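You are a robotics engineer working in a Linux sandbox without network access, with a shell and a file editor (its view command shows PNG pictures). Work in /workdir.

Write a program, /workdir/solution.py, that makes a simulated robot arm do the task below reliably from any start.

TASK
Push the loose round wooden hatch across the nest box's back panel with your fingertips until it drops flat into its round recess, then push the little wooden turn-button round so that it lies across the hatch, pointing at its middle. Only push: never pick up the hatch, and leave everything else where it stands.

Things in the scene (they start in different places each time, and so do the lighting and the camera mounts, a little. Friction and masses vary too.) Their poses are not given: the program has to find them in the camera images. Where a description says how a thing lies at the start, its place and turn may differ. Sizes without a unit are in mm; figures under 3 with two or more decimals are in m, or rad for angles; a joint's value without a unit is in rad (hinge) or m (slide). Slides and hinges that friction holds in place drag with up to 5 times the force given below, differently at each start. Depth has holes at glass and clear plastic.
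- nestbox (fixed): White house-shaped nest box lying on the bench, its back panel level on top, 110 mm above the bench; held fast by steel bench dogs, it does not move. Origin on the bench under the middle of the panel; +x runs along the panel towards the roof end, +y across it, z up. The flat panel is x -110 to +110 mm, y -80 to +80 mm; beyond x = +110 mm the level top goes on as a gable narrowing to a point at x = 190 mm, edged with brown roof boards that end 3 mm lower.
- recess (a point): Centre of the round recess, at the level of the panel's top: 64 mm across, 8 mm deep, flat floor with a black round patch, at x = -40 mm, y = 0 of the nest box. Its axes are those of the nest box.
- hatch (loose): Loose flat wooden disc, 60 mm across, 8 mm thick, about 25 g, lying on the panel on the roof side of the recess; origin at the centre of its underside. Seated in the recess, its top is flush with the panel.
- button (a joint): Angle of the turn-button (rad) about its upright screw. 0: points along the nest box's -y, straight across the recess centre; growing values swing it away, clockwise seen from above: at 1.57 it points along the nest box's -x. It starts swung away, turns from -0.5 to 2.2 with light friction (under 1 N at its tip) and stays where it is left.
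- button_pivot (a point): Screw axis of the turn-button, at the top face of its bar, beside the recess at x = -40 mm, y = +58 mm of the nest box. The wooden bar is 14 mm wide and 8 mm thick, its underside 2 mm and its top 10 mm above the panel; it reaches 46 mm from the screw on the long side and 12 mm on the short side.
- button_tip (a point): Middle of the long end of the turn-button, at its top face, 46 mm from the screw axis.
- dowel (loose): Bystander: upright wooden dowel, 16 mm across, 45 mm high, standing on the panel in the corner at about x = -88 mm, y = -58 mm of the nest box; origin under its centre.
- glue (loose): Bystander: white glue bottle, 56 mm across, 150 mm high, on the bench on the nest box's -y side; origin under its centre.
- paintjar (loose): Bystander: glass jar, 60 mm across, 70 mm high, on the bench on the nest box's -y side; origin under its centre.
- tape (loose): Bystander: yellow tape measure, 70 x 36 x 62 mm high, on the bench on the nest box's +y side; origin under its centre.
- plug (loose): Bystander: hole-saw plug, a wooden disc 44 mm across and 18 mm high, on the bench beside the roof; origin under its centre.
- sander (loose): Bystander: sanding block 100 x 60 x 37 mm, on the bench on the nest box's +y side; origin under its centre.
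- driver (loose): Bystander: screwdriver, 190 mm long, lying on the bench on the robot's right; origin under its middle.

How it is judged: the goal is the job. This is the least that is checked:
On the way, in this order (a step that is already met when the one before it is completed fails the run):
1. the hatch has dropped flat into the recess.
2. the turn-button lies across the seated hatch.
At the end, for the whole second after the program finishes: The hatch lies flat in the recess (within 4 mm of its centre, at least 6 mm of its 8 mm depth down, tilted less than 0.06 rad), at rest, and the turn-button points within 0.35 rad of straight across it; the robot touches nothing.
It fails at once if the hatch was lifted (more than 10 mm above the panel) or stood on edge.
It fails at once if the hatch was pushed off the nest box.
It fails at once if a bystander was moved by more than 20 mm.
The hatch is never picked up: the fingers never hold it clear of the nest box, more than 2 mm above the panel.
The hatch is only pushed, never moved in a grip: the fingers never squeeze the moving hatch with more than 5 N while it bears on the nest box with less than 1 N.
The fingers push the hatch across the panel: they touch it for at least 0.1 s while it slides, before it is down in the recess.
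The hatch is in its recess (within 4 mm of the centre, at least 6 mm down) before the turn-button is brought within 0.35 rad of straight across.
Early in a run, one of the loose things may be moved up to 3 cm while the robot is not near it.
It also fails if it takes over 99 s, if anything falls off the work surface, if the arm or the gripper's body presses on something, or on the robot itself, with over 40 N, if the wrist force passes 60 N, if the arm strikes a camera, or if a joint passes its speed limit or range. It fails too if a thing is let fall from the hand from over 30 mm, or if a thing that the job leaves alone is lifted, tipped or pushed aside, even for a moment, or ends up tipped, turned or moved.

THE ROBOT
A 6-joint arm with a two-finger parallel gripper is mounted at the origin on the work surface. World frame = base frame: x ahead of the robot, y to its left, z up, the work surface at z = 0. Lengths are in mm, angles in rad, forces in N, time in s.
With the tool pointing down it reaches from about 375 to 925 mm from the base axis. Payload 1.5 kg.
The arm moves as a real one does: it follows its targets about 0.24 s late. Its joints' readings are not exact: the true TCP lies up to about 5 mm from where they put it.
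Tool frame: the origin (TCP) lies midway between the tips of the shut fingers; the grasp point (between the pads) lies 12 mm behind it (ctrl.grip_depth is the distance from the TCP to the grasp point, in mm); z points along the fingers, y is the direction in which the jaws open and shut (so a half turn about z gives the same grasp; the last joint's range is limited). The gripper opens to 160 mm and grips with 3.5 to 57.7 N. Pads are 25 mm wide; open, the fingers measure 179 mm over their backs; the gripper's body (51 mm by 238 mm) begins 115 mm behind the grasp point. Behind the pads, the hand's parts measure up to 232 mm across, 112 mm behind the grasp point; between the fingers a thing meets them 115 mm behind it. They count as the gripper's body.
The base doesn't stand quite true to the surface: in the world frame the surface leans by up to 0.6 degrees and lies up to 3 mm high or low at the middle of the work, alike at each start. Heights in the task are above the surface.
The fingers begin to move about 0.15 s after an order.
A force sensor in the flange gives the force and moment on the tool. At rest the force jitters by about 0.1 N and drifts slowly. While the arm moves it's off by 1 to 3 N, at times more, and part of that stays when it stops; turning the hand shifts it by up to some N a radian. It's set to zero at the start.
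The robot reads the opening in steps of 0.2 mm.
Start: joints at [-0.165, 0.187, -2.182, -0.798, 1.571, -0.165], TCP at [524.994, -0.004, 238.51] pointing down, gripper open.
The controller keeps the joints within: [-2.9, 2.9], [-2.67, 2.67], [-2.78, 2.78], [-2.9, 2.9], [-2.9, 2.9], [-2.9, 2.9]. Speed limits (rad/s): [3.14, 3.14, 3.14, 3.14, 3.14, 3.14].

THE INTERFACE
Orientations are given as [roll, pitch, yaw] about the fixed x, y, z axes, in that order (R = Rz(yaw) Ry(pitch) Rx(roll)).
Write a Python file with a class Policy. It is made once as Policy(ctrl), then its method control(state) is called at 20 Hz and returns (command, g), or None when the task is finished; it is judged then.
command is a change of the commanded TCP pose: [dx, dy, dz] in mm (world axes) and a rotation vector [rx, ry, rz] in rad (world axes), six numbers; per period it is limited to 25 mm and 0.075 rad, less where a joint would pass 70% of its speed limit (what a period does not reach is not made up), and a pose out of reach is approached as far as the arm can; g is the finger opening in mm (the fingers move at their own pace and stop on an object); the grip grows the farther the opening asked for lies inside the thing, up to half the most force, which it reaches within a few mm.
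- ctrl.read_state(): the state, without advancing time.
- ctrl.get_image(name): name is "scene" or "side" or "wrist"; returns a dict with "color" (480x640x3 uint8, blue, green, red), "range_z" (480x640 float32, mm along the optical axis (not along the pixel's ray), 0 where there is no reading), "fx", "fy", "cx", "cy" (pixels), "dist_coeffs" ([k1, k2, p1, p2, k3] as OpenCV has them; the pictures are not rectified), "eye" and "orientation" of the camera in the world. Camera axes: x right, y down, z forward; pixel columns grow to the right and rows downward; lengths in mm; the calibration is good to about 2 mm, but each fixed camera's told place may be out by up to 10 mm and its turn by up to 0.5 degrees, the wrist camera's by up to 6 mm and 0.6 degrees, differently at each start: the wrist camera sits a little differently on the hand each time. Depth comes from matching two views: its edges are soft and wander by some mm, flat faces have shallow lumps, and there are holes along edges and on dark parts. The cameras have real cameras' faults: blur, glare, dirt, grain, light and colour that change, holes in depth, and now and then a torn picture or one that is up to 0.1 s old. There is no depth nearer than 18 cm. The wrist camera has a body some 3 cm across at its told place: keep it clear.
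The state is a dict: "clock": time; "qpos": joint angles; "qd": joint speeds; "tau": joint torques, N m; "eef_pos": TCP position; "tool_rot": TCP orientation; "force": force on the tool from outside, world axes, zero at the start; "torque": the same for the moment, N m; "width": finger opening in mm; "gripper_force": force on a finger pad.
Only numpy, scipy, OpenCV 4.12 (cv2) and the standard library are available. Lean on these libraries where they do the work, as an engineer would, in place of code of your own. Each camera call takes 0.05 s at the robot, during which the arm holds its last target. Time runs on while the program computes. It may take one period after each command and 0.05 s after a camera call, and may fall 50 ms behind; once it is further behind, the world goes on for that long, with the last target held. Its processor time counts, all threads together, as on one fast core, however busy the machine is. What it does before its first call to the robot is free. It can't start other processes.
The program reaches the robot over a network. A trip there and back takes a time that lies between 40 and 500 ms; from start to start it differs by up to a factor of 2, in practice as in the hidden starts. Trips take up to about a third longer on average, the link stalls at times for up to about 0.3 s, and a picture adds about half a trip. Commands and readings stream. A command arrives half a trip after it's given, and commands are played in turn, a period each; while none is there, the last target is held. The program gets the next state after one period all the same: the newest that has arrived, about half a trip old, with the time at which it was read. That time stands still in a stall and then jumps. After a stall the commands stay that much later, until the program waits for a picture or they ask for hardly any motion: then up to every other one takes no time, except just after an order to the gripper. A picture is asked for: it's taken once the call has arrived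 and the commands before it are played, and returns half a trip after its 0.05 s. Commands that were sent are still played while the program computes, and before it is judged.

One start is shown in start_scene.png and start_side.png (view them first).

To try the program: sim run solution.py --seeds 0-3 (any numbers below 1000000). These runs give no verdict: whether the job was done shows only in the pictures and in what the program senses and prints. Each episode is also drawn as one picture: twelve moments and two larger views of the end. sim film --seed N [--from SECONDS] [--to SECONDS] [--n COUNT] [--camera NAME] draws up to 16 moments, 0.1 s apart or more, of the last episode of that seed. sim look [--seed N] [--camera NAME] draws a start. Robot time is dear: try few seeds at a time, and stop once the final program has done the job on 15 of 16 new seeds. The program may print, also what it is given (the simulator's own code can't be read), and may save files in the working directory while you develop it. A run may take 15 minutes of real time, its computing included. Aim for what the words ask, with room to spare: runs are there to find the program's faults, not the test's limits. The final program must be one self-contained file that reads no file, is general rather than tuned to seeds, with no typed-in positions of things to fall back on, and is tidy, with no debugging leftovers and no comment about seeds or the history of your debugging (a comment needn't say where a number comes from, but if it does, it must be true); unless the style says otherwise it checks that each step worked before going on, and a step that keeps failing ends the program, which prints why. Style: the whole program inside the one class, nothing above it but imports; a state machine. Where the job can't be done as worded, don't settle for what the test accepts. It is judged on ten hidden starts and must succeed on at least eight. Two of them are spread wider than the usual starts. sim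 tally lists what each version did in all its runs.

View /workdir/start_scene.png

View /workdir/start_side.png

```bash
cd /workdir; ls -la; sim --help; sim run --help; sim look --help; sim film --help; nproc; python3 -V
```

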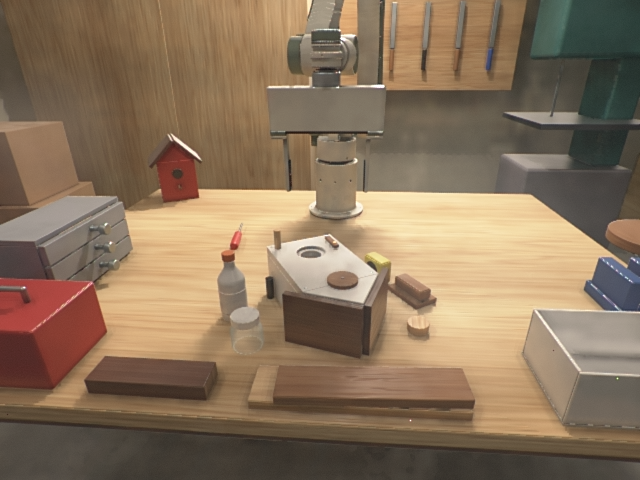

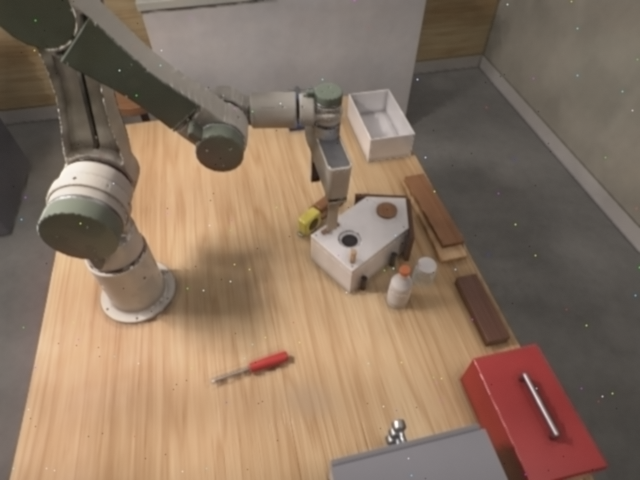

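```text
total 680
drwxr-xr-x  3 agent agent   4096 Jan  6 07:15 .
drwxr-xr-x 23 root  root    4096 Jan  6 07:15 ..
drwxr-xr-x  2 agent agent   4096 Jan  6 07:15 pics
-rw-r--r--  1 agent agent 369298 Jan  1  1970 start_scene.png
-rw-r--r--  1 agent agent 308651 Jan  1  1970 start_side.png
usage: sim [-h] {run,look,film,tally} ...

positional arguments:
  {run,look,film,tally}

options:
  -h, --help            show this help message and exit
usage: sim run [-h] [--seeds SEEDS] [--film] program

positional arguments:
  program

options:
  -h, --help     show this help message and exit
  --seeds SEEDS
  --film
usage: sim look [-h] [--seed SEED] [--camera CAMERA]

options:
  -h, --help       show this help message and exit
  --seed SEED
  --camera CAMERA
usage: sim film [-h] [--seed SEED] [--from START] [--to STOP] [--n N]
                [--camera CAMERA]

options:
  -h, --help       show this help message and exit
  --seed SEED
  --from START
  --to STOP
  --n N
  --camera CAMERA
4
Python 3.13.15
```

```bash
cd /workdir; for s in 0 1 2 3 4 5; do sim look --seed $s --camera wrist;sim look --seed $s --camera side; done; ls pics; sim tally
```

```text
picture: /workdir/pics/look_1.png
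picture: /workdir/pics/look_2.png
picture: /workdir/pics/look_3.png
picture: /workdir/pics/look_4.png
picture: /workdir/pics/look_5.png
picture: /workdir/pics/look_6.png
picture: /workdir/pics/look_7.png
picture: /workdir/pics/look_8.png
picture: /workdir/pics/look_9.png
picture: /workdir/pics/look_10.png
picture: /workdir/pics/look_11.png
picture: /workdir/pics/look_12.png
look_1.png
look_10.png
look_11.png
look_12.png
look_2.png
look_3.png
look_4.png
look_5.png
look_6.png
look_7.png
look_8.png
look_9.png
no runs yet
```

```bash
cd /workdir; python3 -c "
import cv2,numpy as np
for k,n in((1,'w'),(2,'s')):
  im=[cv2.imread(f'pics/look_{i}.png') for i in range(k,13,2)]
  print(im[0].shape)
  cv2.imwrite(f'/tmp/{n}.png',np.vstack([np.hstack(im[:3]),np.hstack(im[3:])]))
"
```

View /tmp/w.png

View /tmp/s.png

```text
(480, 640, 3)
(480, 640, 3)
```

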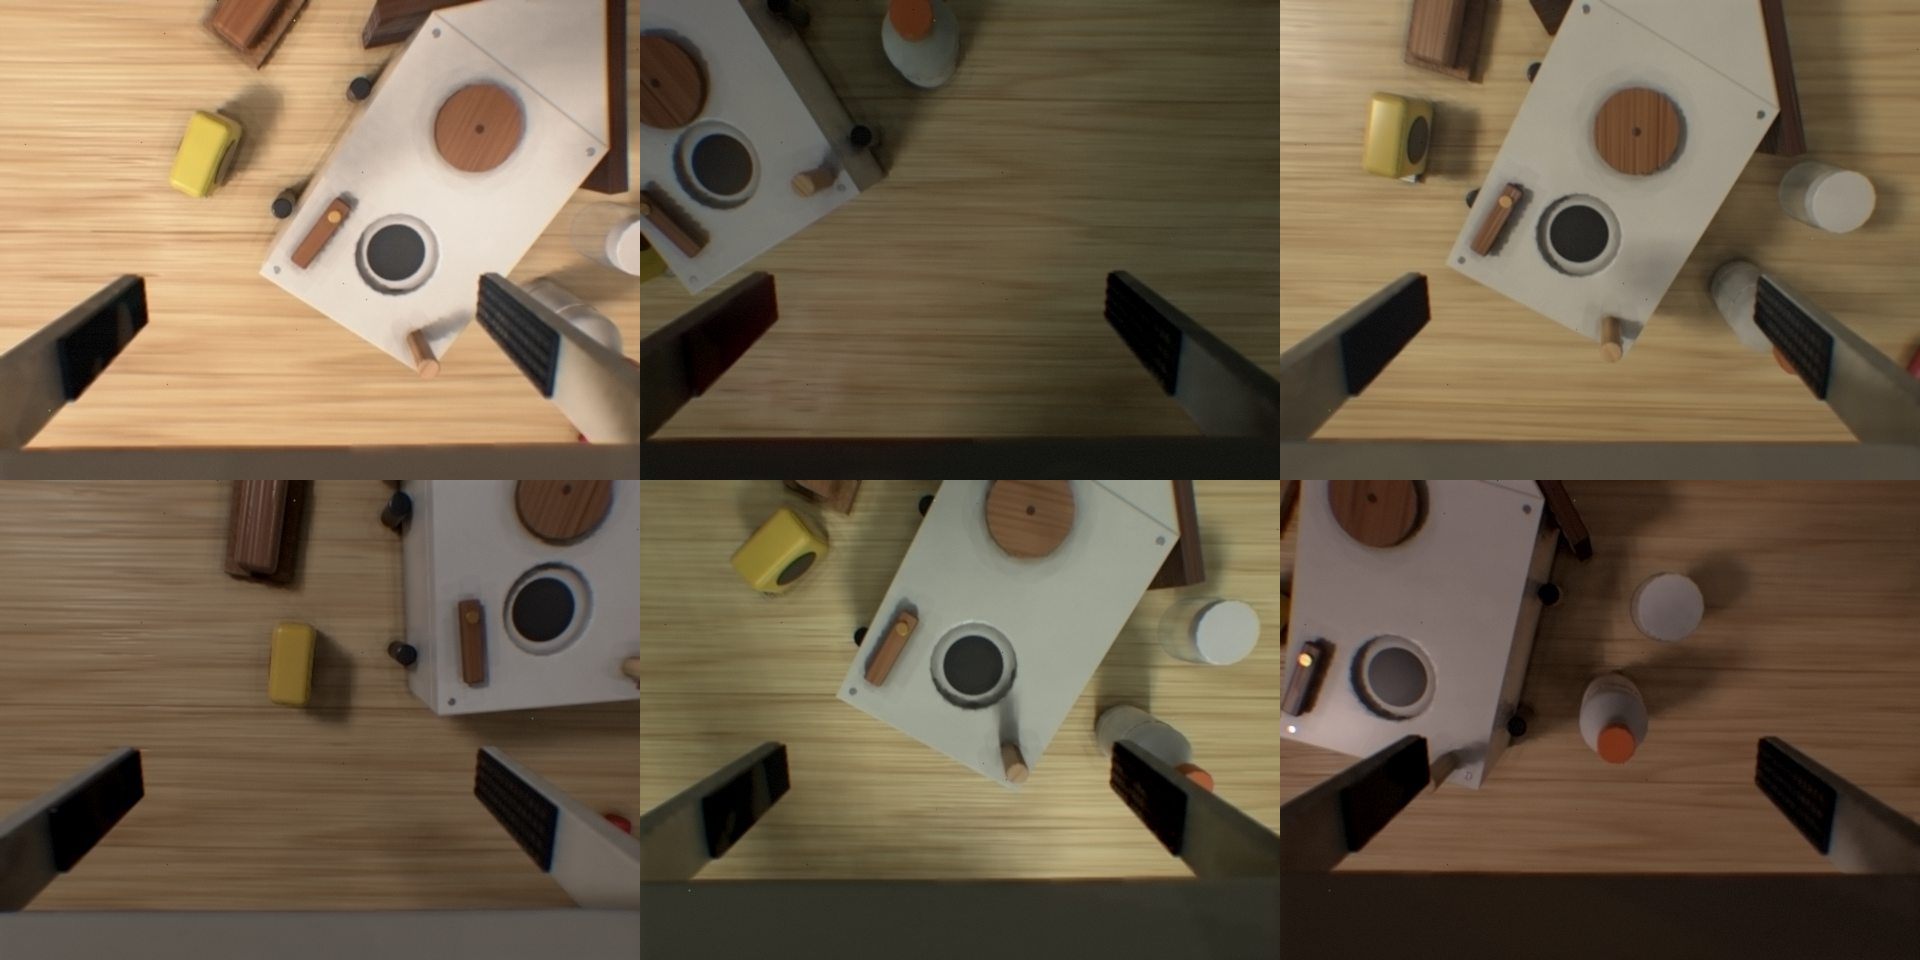

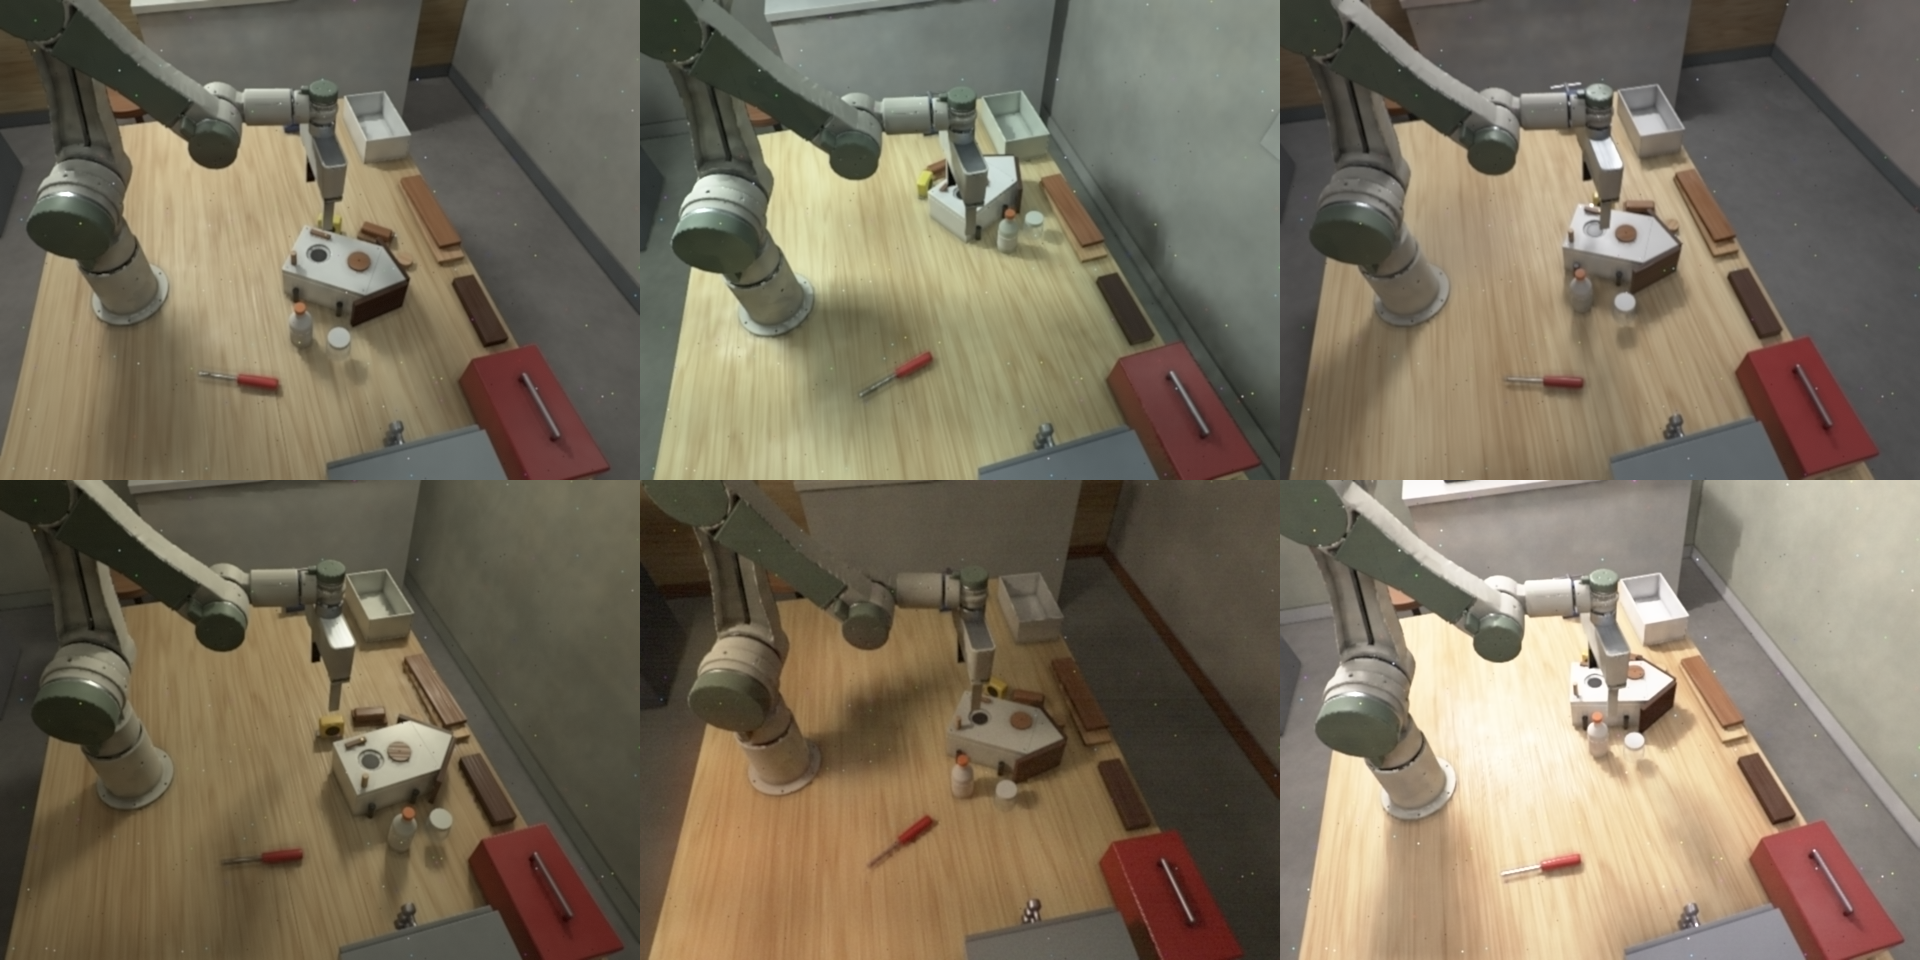

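```bash
mkdir -p /workdir/dev/data; cd /workdir; cat > dev/probe.py <<'E'
import numpy as np, pickle, time, os
class Policy:
    def __init__(s,ctrl):
        s.c=ctrl; s.g=s.run(); s.d=[]
    def snap(s,n):
        im=s.c.get_image(n); s.d.append((n,im,s.c.read_state()))
    def run(s):
        print(s.st, s.c.grip_depth)
        for n in ('scene','side','wrist'): s.snap(n)
        im=s.d[-1][1]; print({k:v for k,v in im.items() if k not in('color','range_z')})
        for i in range(10): yield [0,0,8,0,0,0],0
        for i in range(40):
            if i%4==0: print(s.st['clock'],s.st['eef_pos'],s.st['width'],s.st['force'])
            yield [0]*6,0
        for n in ('scene','side','wrist'): s.snap(n)
        pickle.dump(s.d,open(f'/workdir/dev/data/p{len(os.listdir("/workdir/dev/data"))}.pkl','wb'))
    def control(s,st):
        s.st=st
        return next(s.g,None)
E
sim run dev/probe.py --seeds 1; ls dev/data
```

```text
seed 1: ran (8.3 s)
  peaks (forces smoothed over 0.04 s; joint_speed as a share of its limit): {'wrist_N': 2.31, 'joint_speed': 0.17}
  printed:
    {'clock': 0.0, 'qpos': array([-0.16522751,  0.1924146 , -2.1894045 , -0.79186091,  1.57079723,
           -0.16519722]), 'qd': array([-1.13383397e-03,  4.45475498e-05, -2.01130787e-03, -7.32466812e-04,
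            3.92181586e-03,  3.32288156e-03]), 'tau': array([-2.65199869e-02, -3.18757543e+01,  1.92731506e+01, -5.07070739e+00,
            1.26008882e-02,  5.15656332e-03]), 'eef_pos': array([518.80175338,   1.01322387, 231.09095447]), 'tool_rot': array([-3.13844027e+00,  1.89008158e-02, -5.11201155e-07]), 'force': array([0., 0., 0.]), 'torque': array([0.00696306, 0.00464177, 0.00262376]), 'gripper_force': 0.0, 'width': 160.024} 11.5
    {'fx': 431.6133333333333, 'fy': 433.15999999999997, 'cx': 319.5, 'cy': 239.5, 'dist_coeffs': array([-0.06029,  0.06   ,  0.     ,  0.     ,  0.     ]), 'eye': array([593.50533253,  -4.60216417, 428.618455  ]), 'orientation': array([ 2.89894702,  0.00437003, -1.56966588])}
    2.5333 [518.68411221   1.0389065  230.97035961] 160.024 [-0.07468525  0.60062397  0.04989127]
    2.7 [517.91494769   1.06162977 231.43687123] 159.78300000000002 [-0.56832922  0.28900616 -1.80678583]
    2.9333 [5.22089913e+02 4.68913457e-01 2.61081266e+02] 119.77700000000002 [-0.66755236  0.224166    0.02964998]
    3.0333 [5.22162586e+02 4.73672884e-01 2.75960986e+02] 99.533 [ 0.66454845  0.55797076 -0.71260782]
    3.3417 [5.23481988e+02 2.79270424e-01 3.12177324e+02] 36.873000000000005 [-0.53829794  0.61138021 -0.36697887]
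    3.5333 [5.23753438e+02 1.95226548e-01 3.15623481e+02] 2.892 [-0.13243536  0.63545063 -0.60727923]
    3.6917 [5.24356263e+02 9.80372499e-02 3.17140781e+02] 0.482 [-0.05232598  0.18504629 -0.76831974]
    3.9333 [5.24774877e+02 2.79147008e-02 3.18108870e+02] 0.482 [-0.36498611  0.7402479  -0.55846679]
    4.1167 [5.24898425e+02 5.55302529e-03 3.18358036e+02] 0.482 [-0.25878588  0.76250002 -0.56631759]
    4.3333 [ 5.24950067e+02 -4.38596671e-03  3.18455549e+02] 0.482 [-0.12738884  0.80441815 -0.85177498]
seed 1 drawn, picture: /workdir/pics/film_1_1.png
1 run
p0.pkl
```

```bash
cd /workdir; cat > dev/view.py <<'E'
import pickle,sys,cv2,numpy as np
from scipy.spatial.transform import Rotation as Ro
def cloud(im):
    K=np.array([[im['fx'],0,im['cx']],[0,im['fy'],im['cy']],[0,0,1]])
    u,v=np.meshgrid(np.arange(640.),np.arange(480.))
    n=cv2.undistortPoints(np.stack([u,v],-1).reshape(-1,1,2),K,np.array(im['dist_coeffs'])).reshape(480,640,2)
    z=im['range_z']; P=np.dstack([n*z[...,None],z])
    return P@Ro.from_euler('xyz',im['orientation']).as_matrix().T+im['eye']
if __name__=='__main__':
  d=pickle.load(open(sys.argv[1],'rb')); rows=[]
  for i in map(int,sys.argv[2:]):
    n,im,st=d[i]; P=cloud(im); print(n,im['eye'],im['orientation'],im['fx'],st['eef_pos'])
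    h=cv2.applyColorMap(np.clip((P[...,2]-90)/40*255,0,255).astype('u1'),cv2.COLORMAP_JET); h[im['range_z']==0]=0
    rows.append(np.hstack([im['color'],h]))
  cv2.imwrite('/tmp/v.png',np.vstack(rows))
E
python3 dev/view.py dev/data/p0.pkl 0 1 2 5
```

View /tmp/v.png

```text
scene [1351.67622215   40.41979719  455.07628442] [-1.9872106  -0.00987774  1.6029383 ] 390.7 [518.71699978   1.03774718 231.00254938]
side [ 336.61212416 -734.9097349  1014.42200314] [-2.4504513   0.01368621 -0.25650084] 439.52 [518.68268357   1.04249531 230.96575849]
wrist [593.50533253  -4.60216417 428.618455  ] [ 2.89894702  0.00437003 -1.56966588] 431.6133333333333 [518.68609263   1.04096649 230.97005802]
wrist [595.9941695   -5.01715312 517.5578573 ] [ 2.91810752e+00  1.15670371e-03 -1.56961310e+00] 431.6133333333333 [ 5.24976896e+02 -5.40658927e-03  3.18494806e+02]
```

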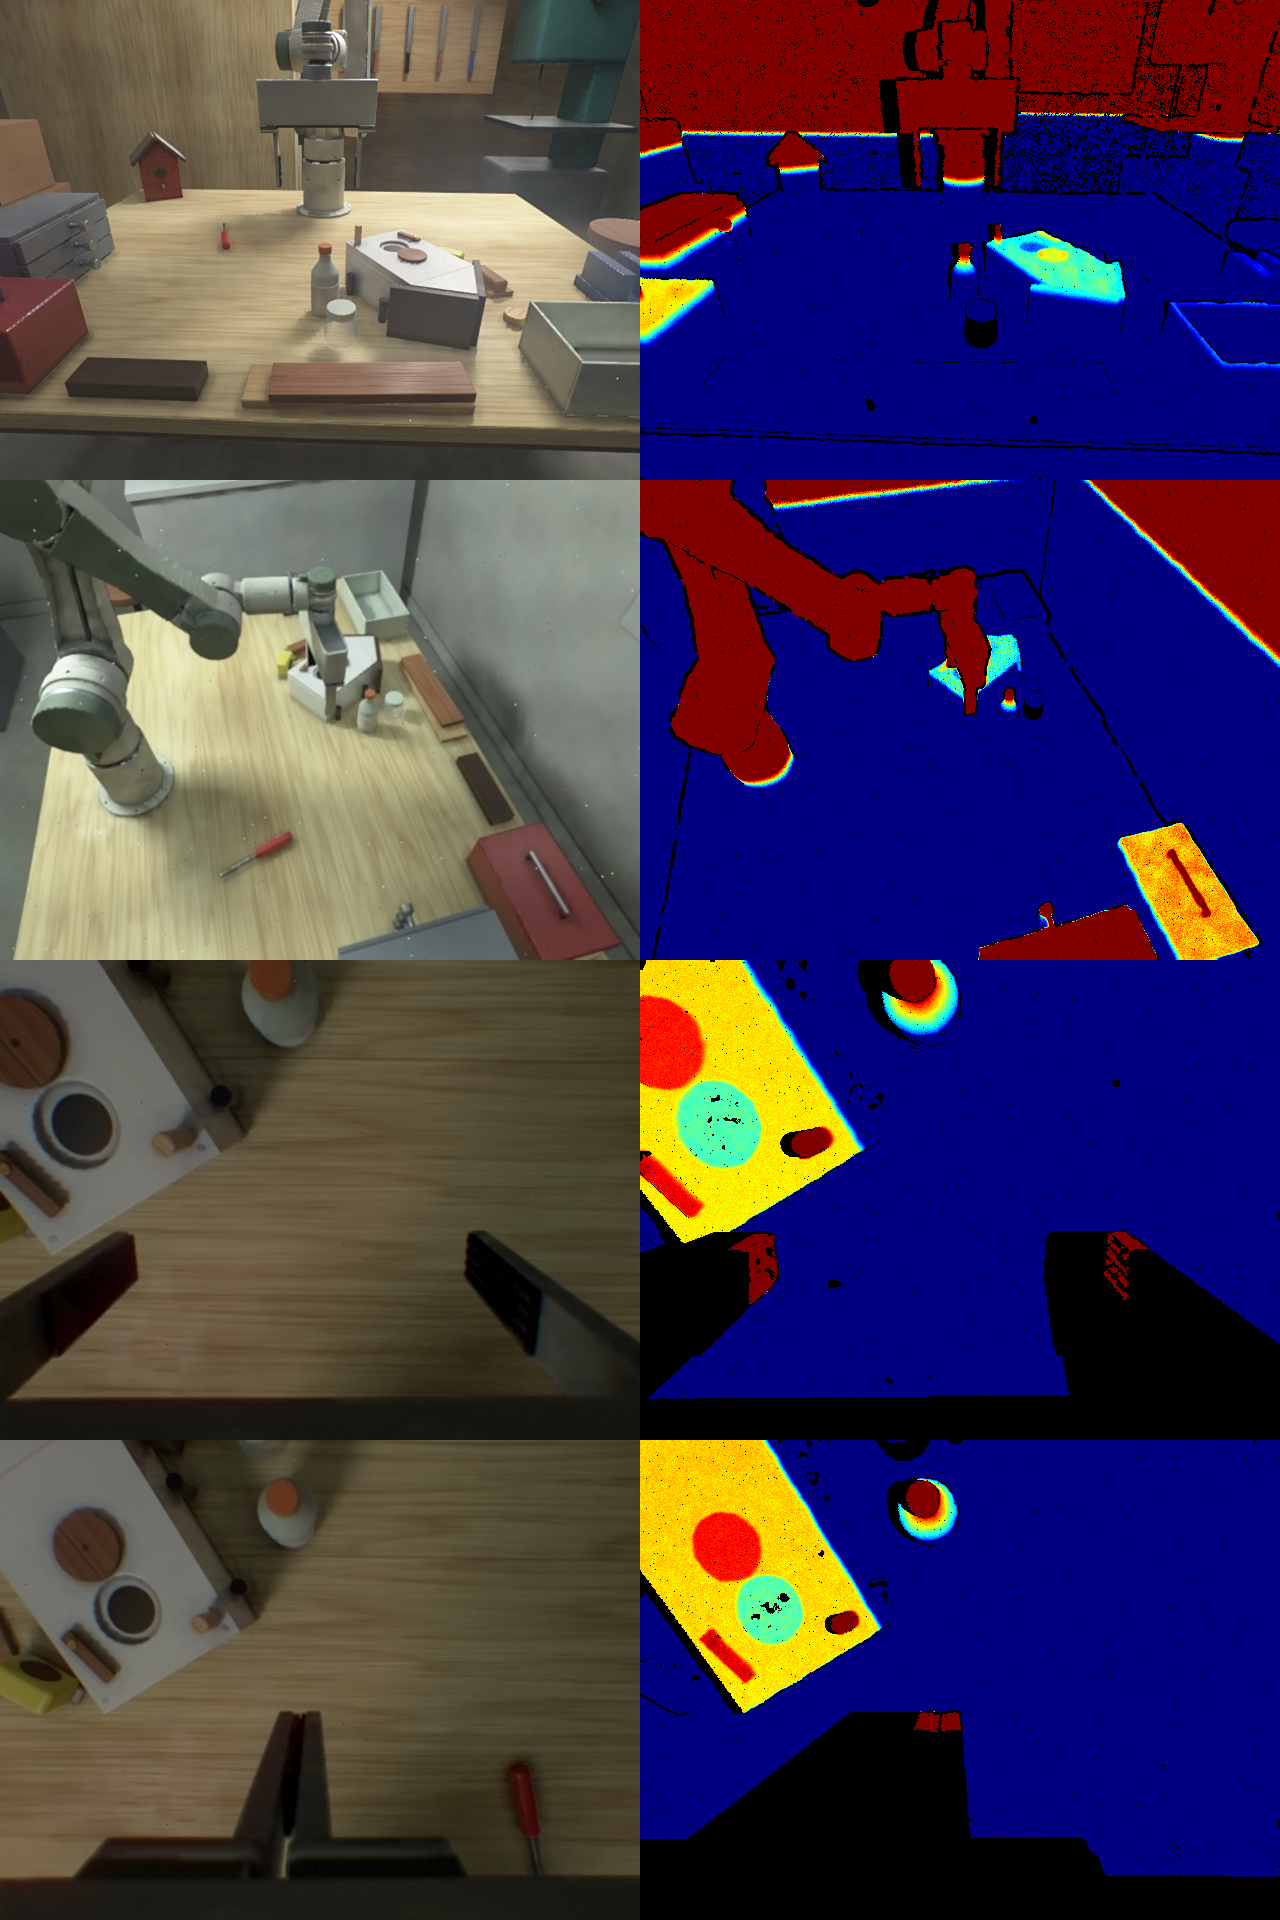

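```bash
cd /workdir/dev; cat > f.py <<'E'
from view import *
np.set_printoptions(precision=1,suppress=True,linewidth=200)
d=pickle.load(open('data/p0.pkl','rb'))
for i in (2,5):
  n,im,st=d[i]; R=Ro.from_euler('xyz',st['tool_rot']).as_matrix(); P=(cloud(im)-st['eef_pos'])@R
  print((im['eye']-st['eef_pos'])@R)
  m=(im['range_z']>0)&(im['range_z']<230)
  if i==5:
    for v in range(268,294,2):
      q=P[v][m[v]]
      if len(q): print(v,len(q),np.median(q,0),q[:,1].min(),q[:,1].max())
    print(im['range_z'][266:294:2,272:326:3])
a=[cv2.resize(np.clip(x*2.5,0,255).astype('u1'),None,fx=5,fy=5,interpolation=cv2.INTER_CUBIC) for x in (d[5][1]['color'][250:400,230:370],d[2][1]['color'][250:400,450:590])]
cv2.imwrite('/tmp/v.png',np.hstack(a))
E
python3 f.py
```

View /tmp/v.png

```text
[  71.     5.  -199.1]
[  71.     5.  -199.1]
272 2 [  4.  -12.3  18.7] -13.781227922665016 -10.762129643382726
274 32 [10.6 -4.1 -6. ] -13.956975571803554 4.126274947400608
276 38 [10.6 -5.8 -8.8] -14.203734774681006 4.1578460585404695
278 38 [ 10.8  -5.2 -12.5] -13.344432461705589 4.618682369096323
280 40 [ 10.8  -5.5 -15.4] -14.097567577721835 4.645375813214731
282 41 [ 10.9  -5.6 -18.4] -14.236455873160336 4.652317456618989
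284 41 [ 10.9  -5.  -21.1] -13.435198225187168 4.657529909096195
286 43 [ 10.9  -4.9 -23.7] -13.950204143209463 5.102414219831289
288 40 [ 10.7  -4.1 -26. ] -13.717199895592614 5.100825976237779
290 13 [ 10.2  -6.  -27. ] -14.616628511144965 -1.2382026434683748
292 1 [  9.7  -4.5 -28.2] -4.52005659892949 -4.52005659892949
[[531.8 532.6 532.8 533.3 531.  533.3 532.5 531.2 530.8 532.9 532.3 533.5 530.6 532.9 531.9 531.5 533.6 532.5]
 [532.3 534.5 533.4 534.5 532.2 533.  533.5 533.2 534.2 531.6 532.8 532.6 532.2 532.  534.  533.9 534.  533.5]
 [534.6 534.5 533.3 501.4 487.3   0.    0.  494.6 531.2 531.1 532.7 533.7 524.2   0.    0.  500.3 525.  533.5]
 [  0.    0.    0.  258.5 226.2   0.  228.1   0.    0.    0.    0.    0.    0.    0.  232.9   0.    0.  534.6]
 [  0.    0.    0.  201.1 200.9 199.9 200.8 201.3   0.  203.8 202.7   0.  201.2 202.8 202.1 200.7   0.  534.1]
 [  0.    0.  198.1 196.8 196.4 197.7 197.6 199.1 200.5 201.  198.9 200.  199.6 197.6 197.3 199.    0.  534.3]
 [  0.    0.    0.  195.4 194.1 195.  194.6 195.4 197.8   0.  195.2 197.9 195.5 196.2 194.4 193.7   0.  534.6]
 [  0.    0.  192.7 192.  192.1 190.6 192.1 194.4 193.7   0.  195.1 194.6 192.8 191.6 192.4 191.3   0.  534.7]
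 [  0.    0.  189.2 189.3 189.2 189.6 189.6 192.  191.3   0.  191.1 190.3 189.2 188.  189.1 189.2   0.  535.3]
 [  0.    0.  185.6 187.2 186.6 186.9 186.7 190.2 189.5   0.  189.  189.2 186.7 185.3 186.5 186.4   0.  531.6]
 [  0.  182.4 183.5 183.8 184.2 183.2 184.8   0.  187.5   0.  185.9 185.2 184.  183.8 184.3 182.4 204.3 527.8]
 [  0.  180.2   0.  180.1 180.5 182.2 183.8 185.1 183.7   0.  183.6 182.3 181.7 182.  181.7 181.4 198.3 500.4]
 [  0.    0.    0.    0.    0.    0.  181.8 181.6 181.6   0.  180.2 182.    0.    0.    0.    0.    0.  511.7]
 [  0.    0.    0.    0.    0.    0.    0.    0.    0.    0.    0.    0.    0.    0.    0.    0.    0.  536.9]]
```

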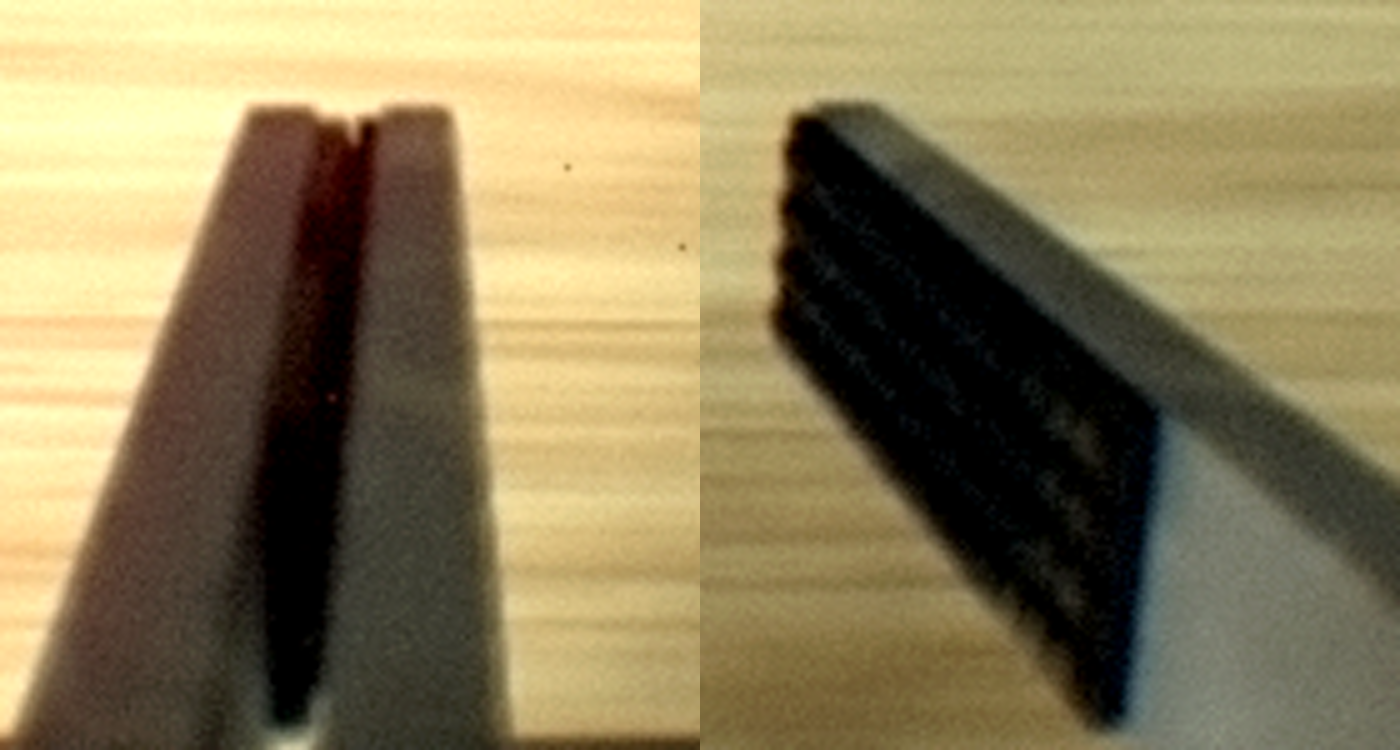

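```bash
cd /workdir; cat > solution.py <<'E'
import cv2
import numpy as np
from scipy.optimize import least_squares
from scipy.spatial.transform import Rotation


class Policy:
    """Pushes the hatch into its recess, then turns the button across it.

    A state machine: each state is a generator that yields robot commands and
    returns the name of the next state.

        find_box -> survey -> touch_panel -> check_hatch <-> push_hatch
                                                  |
                                 done <- check_button <-> turn_button

    A state that cannot go on raises Fault, which leads to a repeat or to
    give_up. Lengths are in mm, angles in rad. The hand always points down.
    """

    class Fault(Exception):
        """A step did not work; the message says why."""

    # The nest box, in its own frame.
    PANEL_HEIGHT = 110.0
    OUTLINE = np.array([[-110, -80], [110, -80], [190, 0], [110, 80], [-110, 80]], float)
    RECESS = np.array([-40.0, 0.0])
    RECESS_RADIUS = 32.0
    HATCH_RADIUS = 30.0
    PIVOT = np.array([-40.0, 58.0])
    BAR_HALF_WIDTH = 7.0

    # The hand.
    TIP_HALF = np.array([12.5, 9.5])    # half size of the shut fingertips along tool x, y
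    FORK_OPENING = 30.0                 # two contacts centre the hatch as it is pushed

    # Viewpoints: TCP along the box's x, and above the panel.
    WIDE_VIEW = (-46.0, 220.0)
    CLOSE_VIEW = (-84.0, 105.0)

    # Motion.
    PERIOD = 0.05
    TRAVEL_HEIGHT = 65.0                # above the panel, clear of dowel and glue bottle
    HATCH_PUSH_HEIGHT = 3.5
    BUTTON_PUSH_HEIGHT = 4.5
    BUTTON_LEVER = 35.0                 # from the screw to where the finger meets the bar
    STAGING_DISTANCE = 38.0             # the hatch is measured again this far from the recess
    TOUCH_FORCE = 3.0
    BLOCKED_FORCE = 9.0

    BUTTON_TOLERANCE = 0.12
    TIME_LIMIT = 93.0
    MAX_VISITS = {"find_box": 4, "survey": 4, "touch_panel": 3, "check_hatch": 12,
                  "push_hatch": 6, "check_button": 8, "turn_button": 3}

    def __init__(self, ctrl):
        self.ctrl = ctrl
        self.reading = None
        self.rays = {}
        self.target = None              # commanded TCP position and yaw
        self.target_yaw = 0.0
        self.opening = 0.0
        self.box_xy = None
        self.box_yaw = None
        self.panel_z = None             # TCP height at which the fingertips meet the panel
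        self.camera_error = None        # of the wrist camera's told place, tool axes
        self.touch_spot = None
        self.hatch = None
        self.expected_hatch = None      # where the last staging push should have left it
        self.push_error = None          # seen minus expected hatch place after that push
        self.button_angle = None
        self.last_fault = "it had no effect"
        self.visits = {}
        self.state = "find_box"
        self.steps = self.find_box()

    # ------------------------------------------------------------ state machine

    def control(self, state):
        self.reading = state
        while self.state != "done":
            if state["clock"] > self.TIME_LIMIT and self.state != "give_up":
                self.last_fault = f"out of time in {self.state}"
                self.enter("give_up")
            try:
                return next(self.steps), self.opening
            except StopIteration as finished:
                self.enter(finished.value)
            except self.Fault as fault:
                print(f"{self.state}: {fault}")
                self.last_fault = str(fault)
                self.enter({"touch_panel": "survey", "push_hatch": "check_hatch",
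                            "turn_button": "check_button", "give_up": "done"}
                           .get(self.state, self.state))
        return None

    def enter(self, name):
        self.visits[name] = self.visits.get(name, 0) + 1
        if self.visits[name] > self.MAX_VISITS.get(name, np.inf):
            self.last_fault = f"{name} keeps failing ({self.last_fault})"
            name = "give_up"
        self.state = name
        if name != "done":
            self.steps = getattr(self, name)()

    def find_box(self):
        """Shut the fingers and find the box roughly with a fixed camera."""
        yield from self.hold(1.5)
        self.adopt_pose()
        camera = "scene" if self.visits.get("find_box", 0) % 2 == 0 else "side"
        self.match_outline(self.point_cloud(camera))
        return "survey"

    def survey(self):
        """Measure the box from above, and the wrist camera against the fingertips."""
        yield from self.go_to_view(self.WIDE_VIEW)
        cloud = self.point_cloud("wrist")
        self.camera_error = self.measure_fingertips(cloud)
        xy, height, self.panel_z = self.panel_map(cloud)
        self.locate_box(xy, height)
        self.touch_spot = self.free_spot(xy, height)
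        return "touch_panel"

    def touch_panel(self):
        """Feel for the panel, whose height must be known to a millimetre or so."""
        yield from self.travel(self.touch_spot, self.box_yaw)
        yield from self.descend(7.0)
        yield from self.settle()
        unloaded = self.reading["force"][2]
        while self.reading["force"][2] - unloaded < self.TOUCH_FORCE:
            if self.target[2] < self.panel_z - 10.0:
                raise self.Fault("the panel was not felt where it was seen")
            yield self.step_to(self.target - [0, 0, 3.0 * self.PERIOD], self.target_yaw)
        contact_z = self.reading["eef_pos"][2]
        yield from self.move(self.target + [0, 0, 8.0], speed=60.0)
        if abs(contact_z - self.panel_z) > 6.0:
            raise self.Fault("the felt and the seen panel height disagree")
        self.panel_z = contact_z
        return "check_hatch"

    def check_hatch(self):
        """See whether the hatch is seated and, if not, where it lies."""
        close = self.hatch is not None
        yield from self.go_to_view(self.CLOSE_VIEW if close else self.WIDE_VIEW)
        xy, height, _ = self.panel_map(self.point_cloud("wrist"))
        expected, self.expected_hatch, self.hatch = self.expected_hatch, None, None
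        level, slope = self.recess_surface(xy, height)
        if self.is_seated(level, slope):
            return "check_button"
        self.hatch = self.locate_flat_hatch(xy, height)
        if self.hatch is None:
            self.hatch = self.locate_tipped_hatch(xy, height, level, slope)
        elif np.linalg.norm(self.hatch - self.to_world(self.RECESS)) > 20.0:
            self.locate_box(xy, height)
            if expected is not None and np.linalg.norm(self.hatch - expected) < 8.0:
                self.push_error = self.hatch - expected
        return "push_hatch"

    def push_hatch(self):
        """Push the hatch straight at the recess with the two parted fingertips.

        The first push stops short. Where it leaves the hatch shows the remaining
        error between camera and fingers, which the next push allows for.
        """
        recess = self.to_world(self.RECESS)
        distance = np.linalg.norm(self.hatch - recess)
        back = (self.hatch - recess) / distance
        staging = self.push_error is None and distance > 30.0
        stop = np.clip(distance - 20.0, 22.0, self.STAGING_DISTANCE) if staging else -1.0
        reach = self.TIP_HALF[0] + np.sqrt(self.HATCH_RADIUS ** 2 - (self.FORK_OPENING / 2) ** 2)
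        origin = recess + reach * back - (0.0 if self.push_error is None else self.push_error)
        z = self.panel_z + self.HATCH_PUSH_HEIGHT

        self.opening = self.FORK_OPENING
        yield from self.travel(origin + (distance + 9.0) * back, self.hand_yaw(back))
        yield from self.descend(self.HATCH_PUSH_HEIGHT)
        path = [np.append(origin + d * back, z) for d in (distance + 9.0, stop)]
        yield from self.push_along(path, speed=35.0 if staging else 16.0)
        yield from self.move(self.target + np.append(5.0 * back, 0.0), speed=40.0)
        if staging:
            self.expected_hatch = recess + stop * back
        return "check_hatch"

    def check_button(self):
        """See where the button points, and that the hatch is still seated."""
        yield from self.go_to_view(self.CLOSE_VIEW)
        xy, height, _ = self.panel_map(self.point_cloud("wrist"))
        self.button_angle = self.locate_button(xy, height)
        if not self.is_seated(*self.recess_surface(xy, height)):
            raise self.Fault("the hatch does not lie flat in the recess")
        if abs(self.button_angle) > self.BUTTON_TOLERANCE:
            return "turn_button"
        print(f"Done: hatch seated, button {self.button_angle:+.2f} rad from straight across.")
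        return "done"

    def turn_button(self):
        """Sweep a corner of the shut fingertips round the screw, pushing the bar to 0."""
        side = np.sign(self.button_angle)
        corner = self.TIP_HALF * [-side, 1.0]

        def fingertip(angle, gap):
            along = np.array([-np.sin(angle), -np.cos(angle)])
            normal = side * np.array([-np.cos(angle), np.sin(angle)])
            gap += np.abs(normal) @ self.TIP_HALF - normal @ corner
            contact = self.BUTTON_LEVER * along + (self.BAR_HALF_WIDTH + gap) * normal
            return np.append(self.to_world(self.PIVOT + contact + corner),
                             self.panel_z + self.BUTTON_PUSH_HEIGHT)

        path = [fingertip(self.button_angle, 9.0)]
        path += [fingertip(angle, 0.0) for angle in np.linspace(self.button_angle, 0.0, 24)]
        yield from self.travel(path[0][:2], self.box_yaw)
        yield from self.descend(self.BUTTON_PUSH_HEIGHT)
        yield from self.push_along(path, speed=28.0)
        yield from self.move(fingertip(0.0, 6.0), speed=40.0)
        return "check_button"

    def give_up(self):
        print(f"Giving up: {self.last_fault}.")
        if self.panel_z is not None:
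            yield from self.rise()
        return "done"

    # ------------------------------------------------------------------- motion

    def adopt_pose(self):
        """Take the pose of the resting arm as the commanded one."""
        self.target = np.array(self.reading["eef_pos"], float)
        self.target_yaw = self.reading["tool_rot"][2]

    def step_to(self, position, yaw):
        command = np.r_[position - self.target, 0.0, 0.0, yaw - self.target_yaw]
        self.target, self.target_yaw = position, yaw
        return command

    def hold(self, seconds):
        for _ in range(round(seconds / self.PERIOD)):
            yield np.zeros(6)

    def settle(self, tolerance=0.6):
        """Wait until the arm has caught up with its target."""
        for _ in range(60):
            error = np.linalg.norm(self.reading["eef_pos"] - self.target)
            if error < tolerance and np.abs(self.reading["qd"]).max() < 0.01 * tolerance / 0.6:
                return
            yield np.zeros(6)
        if error > 3.0:
            self.adopt_pose()
            raise self.Fault("the arm did not reach its target")

    def eased(self, seconds):
        """Progress from 0 to 1, per period, starting and ending at rest."""
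        count = max(int(np.ceil(seconds / self.PERIOD)), 6)
        return (1 - np.cos(np.pi * np.arange(1, count + 1) / count)) / 2

    def move(self, position, yaw=None, speed=180.0):
        start, start_yaw = self.target, self.target_yaw
        turn = 0.0 if yaw is None else yaw - start_yaw
        for s in self.eased(max(np.linalg.norm(position - start) / speed, abs(turn) / 0.7)):
            yield self.step_to(start + s * (position - start), start_yaw + s * turn)

    def rise(self):
        z = self.panel_z + self.TRAVEL_HEIGHT
        if self.target[2] < z:
            yield from self.move(np.append(self.target[:2], z), speed=120.0)

    def travel(self, xy, yaw, height=TRAVEL_HEIGHT):
        yield from self.rise()
        yield from self.move(np.append(xy, self.panel_z + height), yaw)

    def go_to_view(self, view):
        yield from self.rise()
        self.opening = 0.0
        yield from self.travel(self.to_world([view[0], 0.0]), self.box_yaw, view[1])
        yield from self.settle()

    def descend(self, height):
        """Lower the fingertips to a height above the panel, the last part under guard."""
        xy = self.target[:2]
        yield from self.move(np.append(xy, self.panel_z + 15.0), speed=80.0)
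        yield from self.settle(1.5)
        yield from self.push_along([self.target, np.append(xy, self.panel_z + height)], 14.0)

    def push_along(self, path, speed):
        """Follow a polyline; if the fingers meet resistance, back off and raise a Fault."""
        path = np.array(path)
        run = np.r_[0.0, np.cumsum(np.linalg.norm(np.diff(path, axis=0), axis=1))]
        unloaded = np.array(self.reading["force"])

        def stroke():
            for s in self.eased(run[-1] / speed):
                point = np.array([np.interp(s * run[-1], run, axis) for axis in path.T])
                yield self.step_to(point, self.target_yaw)
            yield from self.settle(1.0)

        for command in stroke():
            yield command
            force = self.reading["force"] - unloaded
            if np.linalg.norm(force) > self.BLOCKED_FORCE:
                relief = self.reading["eef_pos"] + 3.0 * force / np.linalg.norm(force)
                relief[2] = max(relief[2], self.target[2])
                yield from self.move(relief, speed=80.0)
                raise self.Fault(f"the fingers were blocked ({np.linalg.norm(force):.0f} N)")

    def hand_yaw(self, direction):
        """The yaw nearest the box's that lays the tool's x axis along a direction."""
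        offset = np.arctan2(direction[1], direction[0]) - self.box_yaw
        return self.box_yaw + (offset + np.pi / 2) % np.pi - np.pi / 2

    # --------------------------------------------------------------- perception

    @staticmethod
    def planar(angle):
        return np.array([[np.cos(angle), -np.sin(angle)], [np.sin(angle), np.cos(angle)]])

    def to_world(self, xy):
        return self.box_xy + np.asarray(xy) @ self.planar(self.box_yaw).T

    def to_box(self, xy):
        return (xy - self.box_xy) @ self.planar(self.box_yaw)

    def tool_axes(self):
        return Rotation.from_euler("xyz", self.reading["tool_rot"]).as_matrix()

    def point_cloud(self, camera):
        """World position of every pixel of a new picture; NaN where there is no depth."""
        image = self.ctrl.get_image(camera)
        depth = image["range_z"]
        if camera not in self.rays:
            matrix = np.array([[image["fx"], 0, image["cx"]], [0, image["fy"], image["cy"]], [0, 0, 1]])
            pixels = np.indices(depth.shape, np.float32)[::-1].reshape(2, -1).T.copy()
            rays = cv2.undistortPoints(pixels[:, None], matrix, np.asarray(image["dist_coeffs"]))
            self.rays[camera] = np.dstack([rays.reshape(*depth.shape, 2), np.ones_like(depth)])
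        axes = Rotation.from_euler("xyz", image["orientation"]).as_matrix()
        points = self.rays[camera] * np.where(depth > 0, depth, np.nan)[..., None]
        return cv2.transform(points, np.c_[axes, image["eye"]])

    def match_outline(self, cloud):
        """Find the house outline among the points at the panel's height, within reach."""
        cell, corner, size = 5.0, np.array([150.0, -600.0]), (240, 180)
        points = cloud[np.isfinite(cloud[..., 2])]
        cells = ((points[:, :2] - corner) // cell).astype(int)
        inside = np.all((cells >= 0) & (cells < size[::-1]), axis=1)
        z, cells = points[inside, 2], cells[inside]
        if np.count_nonzero(np.abs(z) < 30) < 1000:
            raise self.Fault("the bench is not seen")
        bench = np.median(z[np.abs(z) < 30])
        top = cells[np.abs(z - bench - self.PANEL_HEIGHT) < 14]
        grid = np.zeros(size, np.float32)
        grid[top[:, 1], top[:, 0]] = 1
        grid = cv2.morphologyEx(grid, cv2.MORPH_CLOSE, np.ones((3, 3)))
        matches = []
        for yaw in np.radians(np.arange(-180, 180, 4)):
            shape = np.zeros((91, 91), np.float32)
            corners = self.OUTLINE @ self.planar(yaw).T / cell + 45
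            cv2.fillPoly(shape, [np.round(corners).astype(np.int32)], 1)
            kernel = (2 * shape - cv2.dilate(shape, np.ones((11, 11)))) / shape.sum()
            _, score, _, place = cv2.minMaxLoc(cv2.filter2D(grid, -1, kernel, borderType=cv2.BORDER_CONSTANT))
            matches.append((score, yaw, place))
        score, yaw, place = max(matches)
        if score < 0.6:
            raise self.Fault("the nest box is not seen")
        self.box_xy, self.box_yaw = corner + (np.array(place) + 0.5) * cell, yaw
        self.panel_z = bench + self.PANEL_HEIGHT

    def measure_fingertips(self, cloud):
        """Where the wrist camera sees the shut fingertips, less where they are (tool axes)."""
        points = (cloud[np.isfinite(cloud[..., 2])] - self.reading["eef_pos"]) @ self.tool_axes()
        points = points[np.all(np.abs(points - [12, 0, -12]) < [12, 22, 24], axis=1)]
        if len(points) < 100:
            raise self.Fault("the fingertips are not seen")
        face = np.median(points[:, 0])
        points = points[np.abs(points[:, 0] - face) < 1.0]
        return np.array([face - self.TIP_HALF[0], np.percentile(points[:, 1], [4, 96]).mean(),
                         np.percentile(points[:, 2], 97) + 3.0])

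    def panel_map(self, cloud):
        """Per pixel, world xy and height above the panel's plane; and the panel's z."""
        valid = np.isfinite(cloud[..., 2])
        weight = cv2.GaussianBlur(valid.astype(np.float32), (0, 0), 1.2)
        cloud = cv2.GaussianBlur(np.nan_to_num(cloud), (0, 0), 1.2)
        cloud /= np.where(weight > 0.4, weight, np.nan)[..., None]
        cloud = cloud - self.tool_axes() @ self.camera_error
        xy, z = cloud[..., :2], cloud[..., 2]

        points = cloud[::3, ::3].reshape(-1, 3)
        points = points[np.all(np.abs(self.to_box(points[:, :2])) < [110, 80], axis=1)
                        & (np.abs(points[:, 2] - self.panel_z) < 25)]
        if len(points) < 1000:
            raise self.Fault("the panel is not seen")
        design = np.c_[points[:, :2] - self.box_xy, np.ones(len(points))]
        plane = np.array([0.0, 0.0, np.median(points[:, 2])])
        for band in (4.0, 2.5, 1.5):
            near = np.abs(design @ plane - points[:, 2]) < band
            plane = np.linalg.lstsq(design[near], points[near, 2], rcond=None)[0]
        return xy, z - (xy - self.box_xy) @ plane[:2] - plane[2], plane[2]

    @staticmethod
    def grown(mask, pixels):
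        return cv2.dilate(mask.astype(np.uint8), np.ones((2 * pixels + 1,) * 2, np.uint8)) > 0

    @staticmethod
    def largest_blob(mask):
        mask = cv2.morphologyEx(mask.astype(np.uint8), cv2.MORPH_OPEN, np.ones((5, 5), np.uint8))
        count, labels, stats, _ = cv2.connectedComponentsWithStats(mask)
        return labels == (1 + np.argmax(stats[1:, cv2.CC_STAT_AREA]) if count > 1 else -1)

    def fit_circle(self, xy, blob, surround, radius):
        """Centre of the circle along which a blob meets its surround; None if there is none."""
        edge = xy[blob & self.grown(~blob, 1) & self.grown(surround, 4)]
        if len(edge) < 60:
            return None

        def misfit(p):
            return np.r_[np.linalg.norm(edge - p[:2], axis=1) - p[2], p[2] - radius]

        start = np.append(xy[blob].mean(axis=0), radius)
        fit = least_squares(misfit, start, loss="soft_l1", f_scale=0.5).x
        fit = least_squares(misfit, fit, loss="cauchy", f_scale=0.7).x
        rim = edge[np.abs(misfit(fit)[:-1]) < 1.5] - fit[:2]
        sectors = np.unique(np.arctan2(rim[:, 1], rim[:, 0]) // (np.pi / 18))
        return fit[:2] if abs(fit[2] - radius) < 3.0 and len(sectors) >= 16 else None

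    def locate_box(self, xy, height):
        """Refine the box's pose: its place from the recess, its yaw from the long edges."""
        local = self.to_box(xy)
        near = np.linalg.norm(local - self.RECESS, axis=2) < 58
        floor = self.largest_blob(near & (height < -4) & (height > -13))
        recess = self.fit_circle(xy, floor, np.abs(height) < 1.5, self.RECESS_RADIUS)
        if recess is None:
            raise self.Fault("the recess is not seen")

        top = self.largest_blob(np.abs(height) < 4)
        edge = (xy[top & self.grown(~top, 1)] - recess) @ self.planar(self.box_yaw)
        edge = edge[(np.abs(np.abs(edge[:, 1]) - 80) < 12) & (edge[:, 0] > -50) & (edge[:, 0] < 140)]
        if len(edge) < 100:
            raise self.Fault("the panel's edges are not seen")

        def misfit(p):
            return edge[:, 1] - p[0] * edge[:, 0] - np.where(edge[:, 1] > 0, p[1], p[2])

        fit = least_squares(misfit, [0.0, 80.0, -80.0], loss="soft_l1").x
        fit = least_squares(misfit, fit, loss="cauchy").x
        self.box_yaw += np.arctan(fit[0])
        self.box_xy = recess - self.planar(self.box_yaw) @ self.RECESS

    def free_spot(self, xy, height):
        """A bare place on the panel with room for the fingertips, near the recess."""
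        bare = cv2.morphologyEx((np.abs(height) < 3).astype(np.uint8), cv2.MORPH_CLOSE, np.ones((3, 3)))
        room = cv2.distanceTransform(np.pad(bare, 1), cv2.DIST_L2, 5)[1:-1, 1:-1]
        spots = xy[(room >= min(room.max(), 32.0)) & np.isfinite(height)]
        return spots[np.argmin(np.linalg.norm(spots - self.to_world(self.RECESS), axis=1))]

    def recess_surface(self, xy, height):
        """Level and slope (world axes) of whatever fills the recess, leaving out the button."""
        offset = xy - self.to_world(self.RECESS)
        inside = np.linalg.norm(offset, axis=2) < 25
        if self.button_angle is not None:
            inside &= ~self.grown(height > 5, 6)
        if np.count_nonzero(inside) < 200:
            return -np.inf, np.zeros(2)
        design = np.c_[offset[inside], np.ones(np.count_nonzero(inside))]
        plane = np.linalg.lstsq(design, height[inside], rcond=None)[0]
        if np.std(design @ plane - height[inside]) > 1.8:
            return -np.inf, np.zeros(2)
        return plane[2], plane[:2]

    @staticmethod
    def is_seated(level, slope):
        return abs(level) < 1.7 and np.linalg.norm(slope) < 0.045

    def locate_flat_hatch(self, xy, height):
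        """Centre of the hatch if it lies level on the panel, else None."""
        disc = self.largest_blob((height > 4) & (height < 13))
        if not disc.any() or np.subtract(*np.percentile(height[disc], [90, 30])) > 2.0:
            return None
        return self.fit_circle(xy, disc, height < 2, self.HATCH_RADIUS)

    def locate_tipped_hatch(self, xy, height, level, slope):
        """Centre of a hatch that has dipped into the recess and still rests on its rim."""
        if not (0 < level < 10 and np.linalg.norm(slope) > 0.045):
            raise self.Fault("the hatch is not seen")
        recess = self.to_world(self.RECESS)
        uphill = slope / np.linalg.norm(slope)
        raised = self.largest_blob((height > 3) & (np.linalg.norm(xy - recess, axis=2) < 46))
        if not raised.any():
            raise self.Fault("the hatch's raised edge is not seen")
        overhang = np.percentile((xy[raised] - recess) @ uphill, 99.5) - self.HATCH_RADIUS
        return recess + max(overhang, 2.0) * uphill

    def locate_button(self, xy, height):
        offset = self.to_box(xy) - self.PIVOT
        bar = self.largest_blob((height > 5) & (height < 16) & (np.linalg.norm(offset, axis=2) < 56))
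        points = offset[bar]
        if len(points) < 300:
            raise self.Fault("the turn-button is not seen")
        middle = points.mean(axis=0)
        axis = np.linalg.eigh(np.cov(points.T))[1][:, 1]
        axis *= np.sign(axis @ middle)
        if np.linalg.norm(middle - 17.0 * axis) > 7.0:
            raise self.Fault("the turn-button is not seen whole")
        return np.arctan2(-axis[0], -axis[1])
E
cat > dev/wrap.txt <<'E'


import pickle as _pk, os as _os
_P=Policy
class _C:
    def __init__(s,c,log): s.c=c; s.log=log
    def get_image(s,n):
        im=s.c.get_image(n); p=s.p
        s.log['im'].append((n,im,p.reading,p.state,{k:np.copy(getattr(p,k)) for k in('box_xy','box_yaw','panel_z','camera_error')})); return im
class Policy(_P):
    def __init__(s,c):
        s.log={'im':[],'tr':[]}; w=_C(c,s.log); w.p=s; super().__init__(w); np.set_printoptions(precision=2,suppress=True)
    def enter(s,n):
        x={'find_box':lambda:(s.box_xy,s.box_yaw,s.panel_z),'survey':lambda:(s.box_xy,s.box_yaw,s.panel_z,s.camera_error,s.to_box(s.touch_spot)),'touch_panel':lambda:s.panel_z,
           'check_hatch':lambda:(s.box_xy,s.box_yaw,None if s.hatch is None else s.to_box(s.hatch),s.push_error,s.rs),'check_button':lambda:(s.button_angle,s.rs)}
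        try: v=x.get(s.state,lambda:'')()
        except Exception: v='?'
        print(f"{s.reading['clock']:.1f} {s.state}", *([np.round(a,3) if isinstance(a,float) else a for a in v] if isinstance(v,tuple) else [v])); super().enter(n)
    def recess_surface(s,*a):
        r=super().recess_surface(*a); s.rs=np.r_[r[0],100*r[1]]; return r
    def control(s,st):
        try: r=super().control(st)
        except Exception:
            import traceback; print(traceback.format_exc()); r=None
        if s.target is not None: s.log['tr'].append((s.state,st['clock'],*s.target,*st['eef_pos'],*st['force'],st['width']))
        if r is None:
            f=f'/workdir/dev/data/r{len(_os.listdir("/workdir/dev/data"))}.pkl'; _pk.dump(s.log,open(f,'wb')); print(f)
        return r
E
cat solution.py dev/wrap.txt > dev/dbg.py
cat > dev/t.py <<'E'
import sys,pickle,time,numpy as np; sys.path.insert(0,'/workdir')
from solution import Policy
d=pickle.load(open('/workdir/dev/data/p0.pkl','rb'))
class C:
    def get_image(s,n): return s.im
c=C(); p=Policy(c)
for i in (1,0):
    c.im=d[i][1]; t=time.time()
    try: p.match_outline(p.point_cloud(d[i][0])); print(p.box_xy,p.box_yaw,p.panel_z,time.time()-t)
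    except p.Fault as e: print(e)
c.im=d[5][1]; p.reading=d[5][2]; t=time.time(); cl=p.point_cloud('wrist'); p.camera_error=p.measure_fingertips(cl); print(p.camera_error)
xy,h,z=p.panel_map(cl); p.locate_box(xy,h); print(z,p.box_xy,p.box_yaw,p.to_box(p.free_spot(xy,h)),p.to_box(p.locate_flat_hatch(xy,h)),p.recess_surface(xy,h),p.locate_button(xy,h),time.time()-t)
E
python3 dev/t.py
```

```text
[ 842.5 -537.5] 1.6057029118347832 107.54082 2.29669189453125
[617.5 197.5] 0.5585053606381855 107.83465 2.221933603286743
[-1.77523533 -4.78141407 -2.0155943 ]
114.61172134587689 [607.06522564 189.97012059] 0.5269919786334635 [ 56.22703536 -51.05081495] [22.41825528 -3.37257007] (np.float64(-7.594124881595978), array([-0.00444375,  0.0021335 ])) 1.3635004589236062 0.5568904876708984
```

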